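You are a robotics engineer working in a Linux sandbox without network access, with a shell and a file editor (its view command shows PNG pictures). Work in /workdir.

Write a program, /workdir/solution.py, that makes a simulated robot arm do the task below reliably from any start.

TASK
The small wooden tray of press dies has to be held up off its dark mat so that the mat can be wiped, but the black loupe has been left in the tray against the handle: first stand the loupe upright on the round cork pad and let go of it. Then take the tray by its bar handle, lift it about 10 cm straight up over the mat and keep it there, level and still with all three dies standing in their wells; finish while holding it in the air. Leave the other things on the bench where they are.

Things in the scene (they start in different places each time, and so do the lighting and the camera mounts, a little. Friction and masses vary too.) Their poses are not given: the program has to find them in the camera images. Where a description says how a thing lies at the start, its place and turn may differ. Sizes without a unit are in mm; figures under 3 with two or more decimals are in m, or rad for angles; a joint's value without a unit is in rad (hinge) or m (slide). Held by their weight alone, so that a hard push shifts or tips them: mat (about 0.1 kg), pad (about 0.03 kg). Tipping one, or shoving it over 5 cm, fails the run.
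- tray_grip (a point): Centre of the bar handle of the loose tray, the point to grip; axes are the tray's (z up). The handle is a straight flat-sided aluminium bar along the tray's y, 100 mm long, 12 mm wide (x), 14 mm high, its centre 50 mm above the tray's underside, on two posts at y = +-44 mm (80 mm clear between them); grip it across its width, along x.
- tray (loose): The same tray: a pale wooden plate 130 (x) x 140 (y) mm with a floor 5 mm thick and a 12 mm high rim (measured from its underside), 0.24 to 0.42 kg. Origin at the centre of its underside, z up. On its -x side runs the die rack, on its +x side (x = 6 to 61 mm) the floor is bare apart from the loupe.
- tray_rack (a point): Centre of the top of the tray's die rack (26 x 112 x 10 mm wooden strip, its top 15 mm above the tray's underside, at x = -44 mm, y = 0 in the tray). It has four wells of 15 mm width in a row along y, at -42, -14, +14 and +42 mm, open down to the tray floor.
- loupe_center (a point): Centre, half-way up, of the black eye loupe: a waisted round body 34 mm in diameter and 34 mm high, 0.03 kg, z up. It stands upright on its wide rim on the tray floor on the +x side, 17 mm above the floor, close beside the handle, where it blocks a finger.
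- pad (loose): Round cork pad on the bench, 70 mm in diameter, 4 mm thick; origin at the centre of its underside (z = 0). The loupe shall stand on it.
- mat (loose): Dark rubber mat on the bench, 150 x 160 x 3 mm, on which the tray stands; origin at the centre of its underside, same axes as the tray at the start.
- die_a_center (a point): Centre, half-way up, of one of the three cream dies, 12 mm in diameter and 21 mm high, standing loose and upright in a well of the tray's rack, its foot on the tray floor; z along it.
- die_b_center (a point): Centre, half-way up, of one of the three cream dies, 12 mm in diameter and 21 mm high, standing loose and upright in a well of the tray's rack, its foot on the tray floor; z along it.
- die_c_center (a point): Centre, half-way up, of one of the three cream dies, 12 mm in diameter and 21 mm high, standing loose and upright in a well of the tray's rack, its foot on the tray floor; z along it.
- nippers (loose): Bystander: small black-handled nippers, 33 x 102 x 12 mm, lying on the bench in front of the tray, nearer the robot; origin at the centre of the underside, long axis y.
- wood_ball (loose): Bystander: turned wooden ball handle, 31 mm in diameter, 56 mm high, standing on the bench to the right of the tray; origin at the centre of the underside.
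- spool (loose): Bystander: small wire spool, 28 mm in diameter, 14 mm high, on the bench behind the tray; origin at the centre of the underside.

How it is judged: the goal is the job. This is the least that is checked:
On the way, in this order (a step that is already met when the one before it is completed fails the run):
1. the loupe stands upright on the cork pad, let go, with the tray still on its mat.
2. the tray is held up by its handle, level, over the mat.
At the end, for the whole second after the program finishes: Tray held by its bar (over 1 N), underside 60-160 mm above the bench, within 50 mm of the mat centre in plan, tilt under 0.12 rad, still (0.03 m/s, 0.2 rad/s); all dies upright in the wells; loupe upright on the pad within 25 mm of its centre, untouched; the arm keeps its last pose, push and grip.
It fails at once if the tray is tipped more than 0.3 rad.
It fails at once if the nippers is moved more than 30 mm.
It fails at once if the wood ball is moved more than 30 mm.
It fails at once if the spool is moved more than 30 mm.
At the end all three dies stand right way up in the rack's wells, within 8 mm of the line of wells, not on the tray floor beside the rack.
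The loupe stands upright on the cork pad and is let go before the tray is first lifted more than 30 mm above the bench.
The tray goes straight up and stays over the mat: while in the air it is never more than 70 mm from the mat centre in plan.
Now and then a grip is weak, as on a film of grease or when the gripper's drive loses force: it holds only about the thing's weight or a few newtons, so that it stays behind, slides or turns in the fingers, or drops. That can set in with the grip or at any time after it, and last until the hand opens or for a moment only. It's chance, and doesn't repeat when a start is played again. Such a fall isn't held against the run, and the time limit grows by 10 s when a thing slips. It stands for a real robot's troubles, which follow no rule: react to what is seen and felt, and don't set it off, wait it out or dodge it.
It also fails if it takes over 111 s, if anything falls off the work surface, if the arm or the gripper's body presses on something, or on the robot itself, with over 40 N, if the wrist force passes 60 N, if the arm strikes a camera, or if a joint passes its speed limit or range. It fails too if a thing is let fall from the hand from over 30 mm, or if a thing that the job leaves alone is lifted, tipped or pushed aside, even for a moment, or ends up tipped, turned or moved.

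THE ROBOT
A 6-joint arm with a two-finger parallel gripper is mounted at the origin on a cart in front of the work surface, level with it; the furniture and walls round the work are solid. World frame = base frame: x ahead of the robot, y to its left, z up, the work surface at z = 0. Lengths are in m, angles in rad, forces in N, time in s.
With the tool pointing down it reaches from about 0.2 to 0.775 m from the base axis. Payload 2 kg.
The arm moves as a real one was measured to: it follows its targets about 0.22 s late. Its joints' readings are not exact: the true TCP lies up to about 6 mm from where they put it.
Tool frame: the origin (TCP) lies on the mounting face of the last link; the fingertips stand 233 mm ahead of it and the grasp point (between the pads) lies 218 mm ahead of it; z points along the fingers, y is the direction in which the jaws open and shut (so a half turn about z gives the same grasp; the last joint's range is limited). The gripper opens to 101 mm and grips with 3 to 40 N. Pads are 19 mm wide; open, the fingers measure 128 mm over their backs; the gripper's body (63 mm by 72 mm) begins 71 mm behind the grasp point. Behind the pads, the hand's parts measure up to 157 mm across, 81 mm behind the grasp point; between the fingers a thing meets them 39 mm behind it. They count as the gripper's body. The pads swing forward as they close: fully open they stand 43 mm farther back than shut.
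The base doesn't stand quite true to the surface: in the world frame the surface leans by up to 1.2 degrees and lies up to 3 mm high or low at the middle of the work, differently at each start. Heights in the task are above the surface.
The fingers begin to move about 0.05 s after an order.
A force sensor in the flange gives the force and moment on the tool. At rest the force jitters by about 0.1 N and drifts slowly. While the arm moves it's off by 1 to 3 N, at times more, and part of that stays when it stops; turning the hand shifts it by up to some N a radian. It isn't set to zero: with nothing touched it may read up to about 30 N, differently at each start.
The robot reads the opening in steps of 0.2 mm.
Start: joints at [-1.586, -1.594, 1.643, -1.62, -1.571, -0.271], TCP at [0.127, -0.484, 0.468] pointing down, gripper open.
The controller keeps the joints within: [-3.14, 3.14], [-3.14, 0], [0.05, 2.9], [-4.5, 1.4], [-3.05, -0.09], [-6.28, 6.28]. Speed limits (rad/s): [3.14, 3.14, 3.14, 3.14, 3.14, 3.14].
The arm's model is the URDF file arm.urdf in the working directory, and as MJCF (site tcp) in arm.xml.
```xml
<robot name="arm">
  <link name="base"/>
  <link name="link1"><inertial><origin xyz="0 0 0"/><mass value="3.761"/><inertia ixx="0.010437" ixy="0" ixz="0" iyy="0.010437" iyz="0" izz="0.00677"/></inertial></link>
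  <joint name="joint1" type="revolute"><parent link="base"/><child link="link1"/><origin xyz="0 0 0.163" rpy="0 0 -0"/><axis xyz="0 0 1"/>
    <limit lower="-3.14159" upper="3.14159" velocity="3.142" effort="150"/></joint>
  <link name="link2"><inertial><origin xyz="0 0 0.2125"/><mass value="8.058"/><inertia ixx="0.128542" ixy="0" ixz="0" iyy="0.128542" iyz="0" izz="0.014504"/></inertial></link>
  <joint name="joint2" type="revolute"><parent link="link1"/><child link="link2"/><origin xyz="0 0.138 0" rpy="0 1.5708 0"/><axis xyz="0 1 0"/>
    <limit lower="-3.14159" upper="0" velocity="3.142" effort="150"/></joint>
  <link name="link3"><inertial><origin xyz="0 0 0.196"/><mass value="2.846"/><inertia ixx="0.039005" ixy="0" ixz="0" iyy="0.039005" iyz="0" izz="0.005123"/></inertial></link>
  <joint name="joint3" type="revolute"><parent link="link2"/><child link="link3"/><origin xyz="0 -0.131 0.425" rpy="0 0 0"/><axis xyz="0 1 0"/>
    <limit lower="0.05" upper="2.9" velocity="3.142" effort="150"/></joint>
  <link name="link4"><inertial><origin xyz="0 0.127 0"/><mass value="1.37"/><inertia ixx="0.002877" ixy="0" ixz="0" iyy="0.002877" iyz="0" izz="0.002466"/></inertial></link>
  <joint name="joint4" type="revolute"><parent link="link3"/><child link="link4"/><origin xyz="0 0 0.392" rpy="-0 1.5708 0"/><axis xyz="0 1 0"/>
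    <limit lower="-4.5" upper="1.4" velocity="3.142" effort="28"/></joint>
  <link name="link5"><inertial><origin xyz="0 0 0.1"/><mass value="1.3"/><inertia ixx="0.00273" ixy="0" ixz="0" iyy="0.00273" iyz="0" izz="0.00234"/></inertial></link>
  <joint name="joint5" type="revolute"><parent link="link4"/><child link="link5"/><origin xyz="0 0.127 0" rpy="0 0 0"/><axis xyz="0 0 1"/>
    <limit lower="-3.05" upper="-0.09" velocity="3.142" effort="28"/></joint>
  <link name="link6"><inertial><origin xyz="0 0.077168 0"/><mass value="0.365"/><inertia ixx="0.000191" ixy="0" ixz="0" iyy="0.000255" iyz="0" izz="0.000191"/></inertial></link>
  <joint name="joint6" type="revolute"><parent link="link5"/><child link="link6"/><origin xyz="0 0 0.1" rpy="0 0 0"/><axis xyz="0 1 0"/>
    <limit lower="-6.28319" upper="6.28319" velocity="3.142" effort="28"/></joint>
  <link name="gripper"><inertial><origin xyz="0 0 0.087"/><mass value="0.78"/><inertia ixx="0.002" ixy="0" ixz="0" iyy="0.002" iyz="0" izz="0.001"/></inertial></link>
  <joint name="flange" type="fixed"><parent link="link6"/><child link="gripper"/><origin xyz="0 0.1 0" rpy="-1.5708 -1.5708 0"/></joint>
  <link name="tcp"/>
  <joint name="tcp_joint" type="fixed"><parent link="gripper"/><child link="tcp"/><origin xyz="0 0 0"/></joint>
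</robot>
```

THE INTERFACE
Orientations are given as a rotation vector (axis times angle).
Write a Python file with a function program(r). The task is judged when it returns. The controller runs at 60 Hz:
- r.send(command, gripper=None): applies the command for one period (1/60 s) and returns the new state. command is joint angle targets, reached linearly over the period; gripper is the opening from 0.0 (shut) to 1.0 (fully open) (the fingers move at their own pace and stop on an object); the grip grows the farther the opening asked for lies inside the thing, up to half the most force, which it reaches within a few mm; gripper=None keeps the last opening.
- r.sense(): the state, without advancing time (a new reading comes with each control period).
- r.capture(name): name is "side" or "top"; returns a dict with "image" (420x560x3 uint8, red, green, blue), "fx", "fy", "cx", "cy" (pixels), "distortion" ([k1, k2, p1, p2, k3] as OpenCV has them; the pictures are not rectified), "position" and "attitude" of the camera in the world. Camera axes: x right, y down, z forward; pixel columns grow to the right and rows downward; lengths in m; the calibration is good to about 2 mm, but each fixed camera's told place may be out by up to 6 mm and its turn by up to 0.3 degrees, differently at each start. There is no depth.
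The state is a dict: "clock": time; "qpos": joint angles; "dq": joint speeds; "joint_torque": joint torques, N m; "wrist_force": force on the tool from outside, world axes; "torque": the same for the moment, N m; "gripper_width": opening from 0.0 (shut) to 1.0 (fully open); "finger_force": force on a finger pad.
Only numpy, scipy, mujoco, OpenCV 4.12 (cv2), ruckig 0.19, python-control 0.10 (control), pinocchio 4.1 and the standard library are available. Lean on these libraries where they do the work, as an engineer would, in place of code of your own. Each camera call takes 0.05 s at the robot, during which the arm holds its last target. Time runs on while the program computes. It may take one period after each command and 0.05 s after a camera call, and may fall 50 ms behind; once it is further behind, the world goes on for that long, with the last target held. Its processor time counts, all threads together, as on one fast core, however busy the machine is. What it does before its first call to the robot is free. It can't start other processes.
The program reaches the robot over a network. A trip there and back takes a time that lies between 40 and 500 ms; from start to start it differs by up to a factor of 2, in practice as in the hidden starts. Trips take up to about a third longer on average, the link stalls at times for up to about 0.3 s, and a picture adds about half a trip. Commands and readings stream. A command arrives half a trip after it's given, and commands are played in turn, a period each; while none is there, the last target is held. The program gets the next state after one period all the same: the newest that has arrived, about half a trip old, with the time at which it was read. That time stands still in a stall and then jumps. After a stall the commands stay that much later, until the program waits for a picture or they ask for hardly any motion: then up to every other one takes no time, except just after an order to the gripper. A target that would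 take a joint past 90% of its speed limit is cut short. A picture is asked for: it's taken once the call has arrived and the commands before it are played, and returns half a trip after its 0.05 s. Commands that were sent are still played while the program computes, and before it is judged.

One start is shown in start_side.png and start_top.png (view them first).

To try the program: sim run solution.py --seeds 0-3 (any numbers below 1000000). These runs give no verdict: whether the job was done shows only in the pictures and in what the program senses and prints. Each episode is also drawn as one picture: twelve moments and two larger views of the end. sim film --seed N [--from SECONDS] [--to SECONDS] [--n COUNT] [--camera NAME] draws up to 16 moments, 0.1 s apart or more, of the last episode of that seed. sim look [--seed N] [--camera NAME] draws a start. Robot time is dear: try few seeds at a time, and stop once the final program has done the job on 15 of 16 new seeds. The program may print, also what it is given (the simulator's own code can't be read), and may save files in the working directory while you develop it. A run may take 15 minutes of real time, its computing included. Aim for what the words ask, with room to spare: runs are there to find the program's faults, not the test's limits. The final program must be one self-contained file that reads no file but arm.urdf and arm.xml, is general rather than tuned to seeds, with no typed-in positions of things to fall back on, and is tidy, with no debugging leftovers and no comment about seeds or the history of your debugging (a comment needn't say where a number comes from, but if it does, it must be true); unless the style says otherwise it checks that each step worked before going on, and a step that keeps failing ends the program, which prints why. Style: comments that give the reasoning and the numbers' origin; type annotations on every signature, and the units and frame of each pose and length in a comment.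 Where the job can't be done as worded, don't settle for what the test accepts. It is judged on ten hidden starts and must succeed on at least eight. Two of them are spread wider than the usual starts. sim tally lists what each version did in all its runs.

```bash
cd /workdir; ls -la; cat arm.xml; sim --help; nproc
```

View /workdir/start_side.png

View /workdir/start_top.png

```text
total 724
drwxr-xr-x  3 agent agent   4096 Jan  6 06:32 .
drwxr-xr-x 23 root  root    4096 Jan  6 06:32 ..
-rw-r--r--  1 agent agent   2849 Jan  1  1970 arm.urdf
-rw-r--r--  1 agent agent   1904 Jan  1  1970 arm.xml
drwxr-xr-x  2 agent agent   4096 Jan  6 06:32 pics
-rw-r--r--  1 agent agent 367464 Jan  1  1970 start_side.png
-rw-r--r--  1 agent agent 351758 Jan  1  1970 start_top.png
<mujoco model="arm">
  <compiler angle="radian" eulerseq="XYZ"/>
  <worldbody>
    <body name="link1" pos="0 0 0.163" euler="0 0 -0">
      <joint name="joint1" axis="0 0 1" range="-3.14159 3.14159" armature="2.91"/>
      <inertial pos="0 0 0" mass="3.761" fullinertia="0.010437 0.010437 0.00677 0 0 0"/>
      <body name="link2" pos="0 0.138 0" euler="0 1.5708 0">
        <joint name="joint2" axis="0 1 0" range="-3.14159 0" armature="2.91"/>
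        <inertial pos="0 0 0.2125" mass="8.058" fullinertia="0.128542 0.128542 0.014504 0 0 0"/>
        <body name="link3" pos="0 -0.131 0.425" euler="0 0 0">
          <joint name="joint3" axis="0 1 0" range="0.05 2.9" armature="2.58"/>
          <inertial pos="0 0 0.196" mass="2.846" fullinertia="0.039005 0.039005 0.005123 0 0 0"/>
          <body name="link4" pos="0 0 0.392" euler="-0 1.5708 0">
            <joint name="joint4" axis="0 1 0" range="-4.5 1.4" armature="0.302"/>
            <inertial pos="0 0.127 0" mass="1.37" fullinertia="0.002877 0.002877 0.002466 0 0 0"/>
            <body name="link5" pos="0 0.127 0" euler="0 0 0">
              <joint name="joint5" axis="0 0 1" range="-3.05 -0.09" armature="0.297"/>
              <inertial pos="0 0 0.1" mass="1.3" fullinertia="0.00273 0.00273 0.00234 0 0 0"/>
              <body name="link6" pos="0 0 0.1" euler="0 0 0">
                <joint name="joint6" axis="0 1 0" range="-6.28319 6.28319" armature="0.292"/>
                <inertial pos="0 0.077168 0" mass="0.365" fullinertia="0.000191 0.000255 0.000191 0 0 0"/>
                <body name="gripper" pos="0 0.1 0" euler="-1.5708 -1.5708 0">
                  <inertial pos="0 0 0.087" mass="0.78" diaginertia="0.002 0.002 0.001"/>
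                  <site name="tcp" pos="0 0 0"/>
                </body>
              </body>
            </body>
          </body>
        </body>
      </body>
    </body>
  </worldbody>
</mujoco>usage: sim [-h] {run,look,film,tally} ...

positional arguments:
  {run,look,film,tally}

options:
  -h, --help            show this help message and exit
4
```

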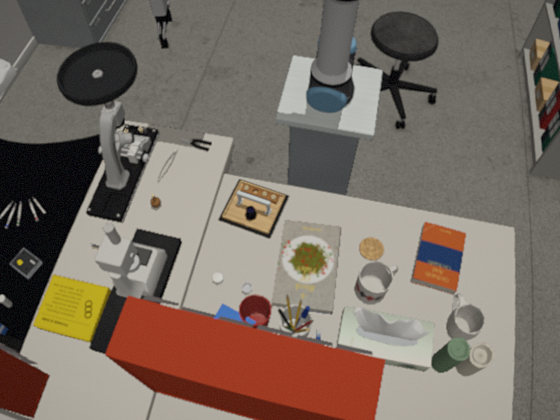

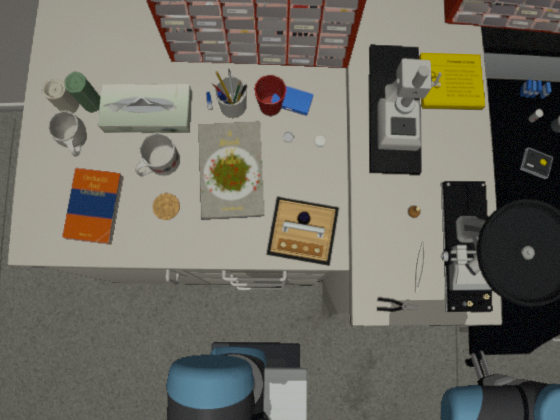

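```bash
cd /workdir; sim run --help; sim look --help; sim film --help; for s in 1 2 3; do sim look --seed $s; done; ls pics; python -c "
import cv2
for n,(x,y) in dict(top=(303,230),side=(254,207)).items():
    i=cv2.imread(f'start_{n}.png'); cv2.imwrite(f'/tmp/z{n}.png',cv2.resize(i[y-50:y+50,x-50:x+50],None,fx=9,fy=9,interpolation=cv2.INTER_CUBIC))
"
```

View /tmp/ztop.png

View /tmp/zside.png

```text
usage: sim run [-h] [--seeds SEEDS] [--film] program

positional arguments:
  program

options:
  -h, --help     show this help message and exit
  --seeds SEEDS
  --film
usage: sim look [-h] [--seed SEED] [--camera CAMERA]

options:
  -h, --help       show this help message and exit
  --seed SEED
  --camera CAMERA
usage: sim film [-h] [--seed SEED] [--from START] [--to STOP] [--n N]
                [--camera CAMERA]

options:
  -h, --help       show this help message and exit
  --seed SEED
  --from START
  --to STOP
  --n N
  --camera CAMERA
picture: /workdir/pics/look_1.png
picture: /workdir/pics/look_2.png
picture: /workdir/pics/look_3.png
look_1.png
look_2.png
look_3.png
```

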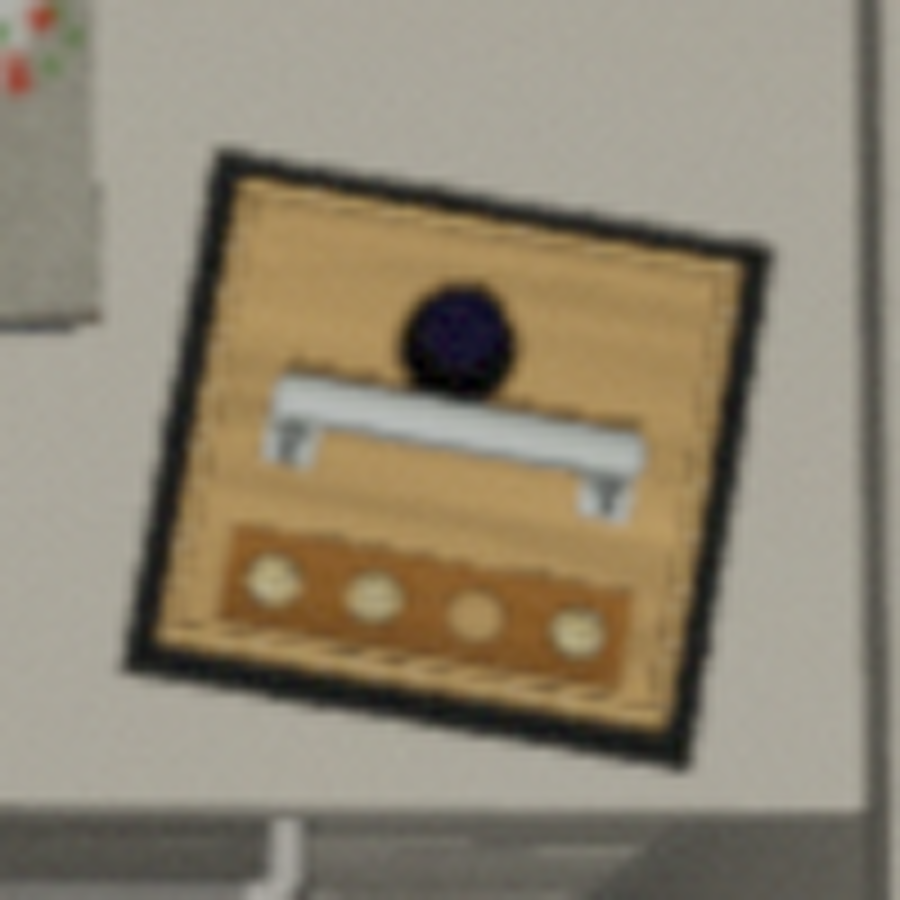

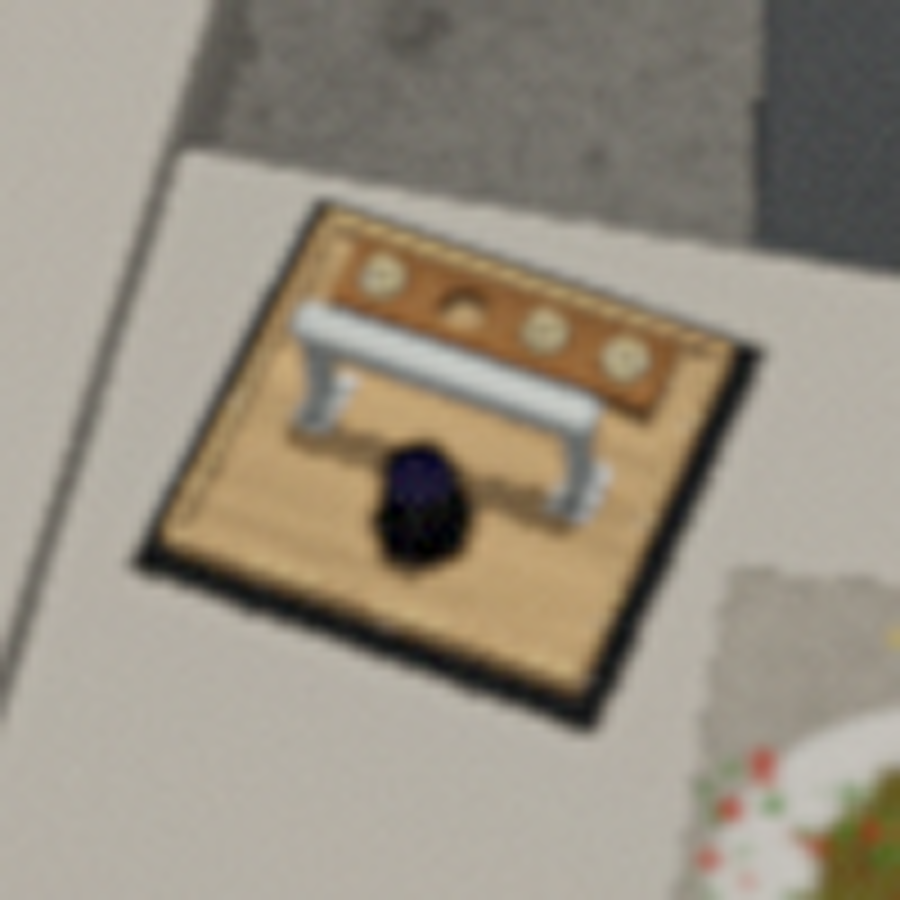

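View /workdir/pics/look_1.png

View /workdir/pics/look_2.png

View /workdir/pics/look_3.png

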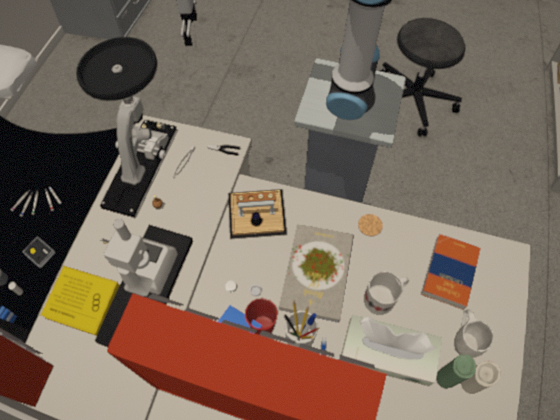

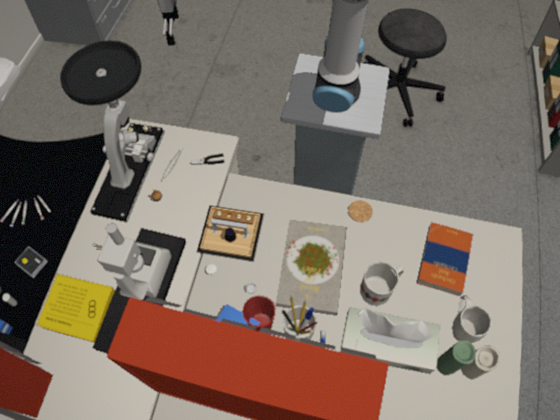

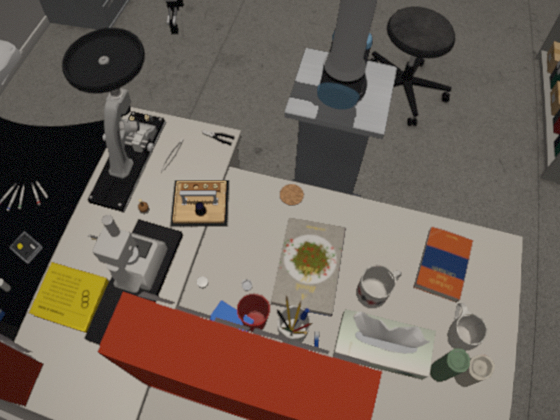

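```bash
cd /workdir; mkdir -p data; cat > grab.py <<'E'
import pickle,time,os,numpy as np
def program(r):
    s=r.sense(); print(s)
    d={'s':s}
    for n in ('top','side'):
        d[n]=[r.capture(n) for _ in range(3)]
        print(n,{k:v for k,v in d[n][0].items() if k!='image'}, r.sense()['clock'])
    pickle.dump(d,open(f'/workdir/data/g_{time.time_ns()}.pkl','wb'))
E
time sim run grab.py --seeds 0-7; ls data pics
```

```text
seed 0: ran (5.85 s)
  peaks (forces smoothed over 0.04 s; joint_speed as a share of its limit): {'wrist_N': 0.02, 'joint_speed': 0.0}
  printed:
    {'clock': 0.0, 'qpos': array([-1.586304, -1.5939  ,  1.6434  , -1.6203  , -1.5708  , -0.271308]), 'dq': array([ 1.10975484e-03, -1.20240186e-03, -2.86408569e-03, -1.48717603e-03,
           -2.52656491e-03, -4.08279858e-05]), 'joint_torque': array([-1.49794082e-01, -2.10009444e+01, -2.25181540e+01, -2.41057431e+00,
           -3.45538240e-03,  4.40873438e-03]), 'wrist_force': array([  3.76896153,   6.83220102, -11.41767092]), 'torque': array([ 0.23250661, -0.01978943,  0.0657685 ]), 'finger_force': 0.0, 'gripper_width': 1.0001488095238096}
    top {'fx': 560.0056114228289, 'fy': 560.0056114228289, 'cx': 279.01955915784396, 'cy': 214.75882610412432, 'distortion': array([-0.16067662,  0.        ,  0.        ,  0.        ,  0.        ]), 'position': array([ 0.29324045, -0.09200137,  1.35816571]), 'attitude': array([-2.12267601,  2.11890576, -0.1864706 ])} 2.05
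    side {'fx': 497.2486050025201, 'fy': 497.2486050025201, 'cx': 276.03462468215696, 'cy': 211.3704268842121, 'distortion': array([-0.17318533,  0.        ,  0.        ,  0.        ,  0.        ]), 'position': array([1.13210541, 0.0526617 , 1.21264033]), 'attitude': array([-1.6816005 , -2.20269675,  0.56971853])} 4.3167
seed 1: ran (4.54 s)
  peaks (forces smoothed over 0.04 s; joint_speed as a share of its limit): {'wrist_N': 0.04, 'joint_speed': 0.0}
  printed:
    {'clock': 0.0, 'qpos': array([-1.586304, -1.5939  ,  1.6434  , -1.6203  , -1.5708  , -0.271296]), 'dq': array([-0.00099368,  0.00028744, -0.00255603,  0.00012913,  0.00334939,
            0.00317323]), 'joint_torque': array([ 3.98037347e-01, -2.15328642e+01, -2.24750554e+01, -2.38695327e+00,
            3.62342850e-02,  1.02179928e-02]), 'wrist_force': array([ 0.90367357, -6.80690376, -2.95212159]), 'torque': array([ 0.02109978, -0.00148724,  0.02295308]), 'finger_force': 0.0, 'gripper_width': 1.0001488095238096}
    top {'fx': 560.0056114228289, 'fy': 560.0056114228289, 'cx': 279.01955915784396, 'cy': 214.75882610412432, 'distortion': array([-0.16067662,  0.        ,  0.        ,  0.        ,  0.        ]), 'position': array([ 0.31494523, -0.08609277,  1.35430981]), 'attitude': array([-2.12975415,  2.16981809, -0.16159397])} 1.45
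    side {'fx': 497.2486050025201, 'fy': 497.2486050025201, 'cx': 276.03462468215696, 'cy': 211.3704268842121, 'distortion': array([-0.17318533,  0.        ,  0.        ,  0.        ,  0.        ]), 'position': array([1.16958555, 0.07249016, 1.22080462]), 'attitude': array([-1.66733375, -2.20331529,  0.59771841])} 3.075
seed 2: ran (6.03 s)
  peaks (forces smoothed over 0.04 s; joint_speed as a share of its limit): {'wrist_N': 0.03, 'joint_speed': 0.0}
  printed:
    {'clock': 0.0, 'qpos': array([-1.586304, -1.5939  ,  1.6434  , -1.6203  , -1.5708  , -0.271296]), 'dq': array([-0.0011159 , -0.00134676,  0.00154955,  0.0014866 ,  0.00144397,
           -0.00260108]), 'joint_torque': array([-2.77197986e-01, -2.09067037e+01, -2.25262767e+01, -2.41558277e+00,
           -9.08611024e-03, -7.86645670e-03]), 'wrist_force': array([-0.28547664, -2.3524896 , -9.87646268]), 'torque': array([ 0.04216223, -0.15064552,  0.03583162]), 'finger_force': 0.0, 'gripper_width': 1.0001488095238096}
    top {'fx': 560.0056114228289, 'fy': 560.0056114228289, 'cx': 279.01955915784396, 'cy': 214.75882610412432, 'distortion': array([-0.16067662,  0.        ,  0.        ,  0.        ,  0.        ]), 'position': array([ 0.27396609, -0.11423252,  1.37808187]), 'attitude': array([-2.0836527 ,  2.14924337, -0.17399442])} 2.0833
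    side {'fx': 497.2486050025201, 'fy': 497.2486050025201, 'cx': 276.03462468215696, 'cy': 211.3704268842121, 'distortion': array([-0.17318533,  0.        ,  0.        ,  0.        ,  0.        ]), 'position': array([1.15002236, 0.04904246, 1.23047376]), 'attitude': array([-1.73097742, -2.17254631,  0.54282922])} 4.4833
seed 3: ran (4.04 s, 0.06 s of it while the program computed)
  peaks (forces smoothed over 0.04 s; joint_speed as a share of its limit): {'wrist_N': 0.03, 'joint_speed': 0.0}
  printed:
    {'clock': 0.0, 'qpos': array([-1.586304, -1.5939  ,  1.6434  , -1.6203  , -1.5708  , -0.271296]), 'dq': array([-0.001727  ,  0.00150333,  0.000657  ,  0.00135773, -0.00053674,
           -0.00162182]), 'joint_torque': array([-5.12684761e-01, -2.12501694e+01, -2.25034185e+01, -2.38914586e+00,
           -3.21786264e-02, -1.48329593e-03]), 'wrist_force': array([3.31408982, 0.18728722, 0.70133547]), 'torque': array([-0.0096803 , -0.04184616,  0.03183304]), 'finger_force': 0.0, 'gripper_width': 1.0001488095238096}
    top {'fx': 560.0056114228289, 'fy': 560.0056114228289, 'cx': 279.01955915784396, 'cy': 214.75882610412432, 'distortion': array([-0.16067662,  0.        ,  0.        ,  0.        ,  0.        ]), 'position': array([ 0.26684857, -0.10341914,  1.3673734 ]), 'attitude': array([-2.10495023,  2.13291931, -0.18852098])} 1.2167
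    side {'fx': 497.2486050025201, 'fy': 497.2486050025201, 'cx': 276.03462468215696, 'cy': 211.3704268842121, 'distortion': array([-0.17318533,  0.        ,  0.        ,  0.        ,  0.        ]), 'position': array([1.10690713, 0.05656182, 1.2338093 ]), 'attitude': array([-1.70876261, -2.22291496,  0.52116087])} 2.6083
seed 4: ran (5.57 s)
  peaks (forces smoothed over 0.04 s; joint_speed as a share of its limit): {'wrist_N': 0.03, 'joint_speed': 0.0}
  printed:
    {'clock': 0.0, 'qpos': array([-1.586304, -1.5939  ,  1.6434  , -1.6203  , -1.5708  , -0.271296]), 'dq': array([-0.0003435 ,  0.00090932, -0.00168349, -0.00067264, -0.00193854,
            0.00068203]), 'joint_torque': array([ 3.27497911e-01, -2.16505133e+01, -2.24788950e+01, -2.38054139e+00,
            6.97823708e-03, -6.02341261e-03]), 'wrist_force': array([-8.47553335, -0.8913707 , -2.45882264]), 'torque': array([-0.0449736 ,  0.23313234,  0.0835829 ]), 'finger_force': 0.0, 'gripper_width': 1.0001488095238096}
    top {'fx': 560.0056114228289, 'fy': 560.0056114228289, 'cx': 279.01955915784396, 'cy': 214.75882610412432, 'distortion': array([-0.16067662,  0.        ,  0.        ,  0.        ,  0.        ]), 'position': array([ 0.31059508, -0.08460459,  1.3529542 ]), 'attitude': array([-2.10027039,  2.16818605, -0.19768652])} 1.925
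    side {'fx': 497.2486050025201, 'fy': 497.2486050025201, 'cx': 276.03462468215696, 'cy': 211.3704268842121, 'distortion': array([-0.17318533,  0.        ,  0.        ,  0.        ,  0.        ]), 'position': array([1.15274336, 0.07675685, 1.22730529]), 'attitude': array([-1.61120205, -2.25521436,  0.57909072])} 3.9667
seed 5: ran (4.29 s, 0.06 s of it while the program computed)
  peaks (forces smoothed over 0.04 s; joint_speed as a share of its limit): {'wrist_N': 0.03, 'joint_speed': 0.0}
  printed:
    {'clock': 0.0, 'qpos': array([-1.586304, -1.5939  ,  1.6434  , -1.6203  , -1.5708  , -0.271296]), 'dq': array([ 0.00082651,  0.00343074, -0.00131419, -0.00282423,  0.00092969,
           -0.00034195]), 'joint_torque': array([-2.45854686e-01, -2.07984905e+01, -2.25480619e+01, -2.41181136e+00,
           -1.50166987e-02,  5.08777004e-03]), 'wrist_force': array([ 1.3921494 , -7.97371375, -1.62103719]), 'torque': array([-0.54787649, -0.04555689, -0.25557081]), 'finger_force': 0.0, 'gripper_width': 1.0001488095238096}
    top {'fx': 560.0056114228289, 'fy': 560.0056114228289, 'cx': 279.01955915784396, 'cy': 214.75882610412432, 'distortion': array([-0.16067662,  0.        ,  0.        ,  0.        ,  0.        ]), 'position': array([ 0.26966969, -0.11284709,  1.37654728]), 'attitude': array([-2.09182731,  2.13667084, -0.18737692])} 1.3667
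    side {'fx': 497.2486050025201, 'fy': 497.2486050025201, 'cx': 276.03462468215696, 'cy': 211.3704268842121, 'distortion': array([-0.17318533,  0.        ,  0.        ,  0.        ,  0.        ]), 'position': array([1.16067437, 0.04001302, 1.21892641]), 'attitude': array([-1.74199406, -2.13657586,  0.55371169])} 2.85
seed 6: ran (4.02 s, 0.07 s of it while the program computed)
  peaks (forces smoothed over 0.04 s; joint_speed as a share of its limit): {'wrist_N': 0.03, 'joint_speed': 0.0}
  printed:
    {'clock': 0.0, 'qpos': array([-1.586304, -1.5939  ,  1.6434  , -1.6203  , -1.5708  , -0.271296]), 'dq': array([-0.0015313 ,  0.00262621,  0.0007333 , -0.00170817, -0.00122813,
            0.00080699]), 'joint_torque': array([ 2.67894199e-01, -2.13604769e+01, -2.24956664e+01, -2.38229183e+00,
            3.17855746e-02,  4.88560719e-03]), 'wrist_force': array([-3.39638882,  9.22263106,  0.99260557]), 'torque': array([ 0.28598916,  0.12547595, -0.24634187]), 'finger_force': 0.0, 'gripper_width': 1.0001488095238096}
    top {'fx': 560.0056114228289, 'fy': 560.0056114228289, 'cx': 279.01955915784396, 'cy': 214.75882610412432, 'distortion': array([-0.16067662,  0.        ,  0.        ,  0.        ,  0.        ]), 'position': array([ 0.29662808, -0.11271121,  1.38404842]), 'attitude': array([-2.15862058,  2.1091392 , -0.166345  ])} 1.2667
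    side {'fx': 497.2486050025201, 'fy': 497.2486050025201, 'cx': 276.03462468215696, 'cy': 211.3704268842121, 'distortion': array([-0.17318533,  0.        ,  0.        ,  0.        ,  0.        ]), 'position': array([1.15206998, 0.05681459, 1.22679499]), 'attitude': array([-1.72790531, -2.16563818,  0.54950408])} 2.5917
seed 7: ran (5.2 s, 0.19 s of it while the program computed)
  peaks (forces smoothed over 0.04 s; joint_speed as a share of its limit): {'wrist_N': 0.02, 'joint_speed': 0.0}
  printed:
    {'clock': 0.0, 'qpos': array([-1.586304, -1.5939  ,  1.6434  , -1.6203  , -1.5708  , -0.271296]), 'dq': array([-0.00069058,  0.00068717,  0.00042673, -0.0006788 ,  0.00308375,
           -0.00211071]), 'joint_torque': array([-4.43352628e-01, -2.08010624e+01, -2.25412493e+01, -2.39461476e+00,
           -2.73783462e-02, -1.53568990e-02]), 'wrist_force': array([ 1.96403824, -6.45269154,  0.66554012]), 'torque': array([-0.14618885, -0.0551422 , -0.06245733]), 'finger_force': 0.0, 'gripper_width': 1.0001488095238096}
    top {'fx': 560.0056114228289, 'fy': 560.0056114228289, 'cx': 279.01955915784396, 'cy': 214.75882610412432, 'distortion': array([-0.16067662,  0.        ,  0.        ,  0.        ,  0.        ]), 'position': array([ 0.28123967, -0.10052888,  1.34681058]), 'attitude': array([-2.11705724,  2.14896416, -0.20024145])} 1.8583
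    side {'fx': 497.2486050025201, 'fy': 497.2486050025201, 'cx': 276.03462468215696, 'cy': 211.3704268842121, 'distortion': array([-0.17318533,  0.        ,  0.        ,  0.        ,  0.        ]), 'position': array([1.12216936, 0.02752579, 1.21192465]), 'attitude': array([-1.68467775, -2.20003655,  0.53611826])} 3.7083
8 run
data:
g_1799217246521371862.pkl
g_1799217247027415464.pkl
g_1799217247659144864.pkl
g_1799217252118064122.pkl
g_1799217275633695638.pkl
g_1799217279704381720.pkl
g_1799217285688214826.pkl
g_1799217293386267788.pkl

pics:
look_1.png
look_2.png
look_3.png

real	1m18.634s
user	0m0.050s
sys	0m0.013s
```

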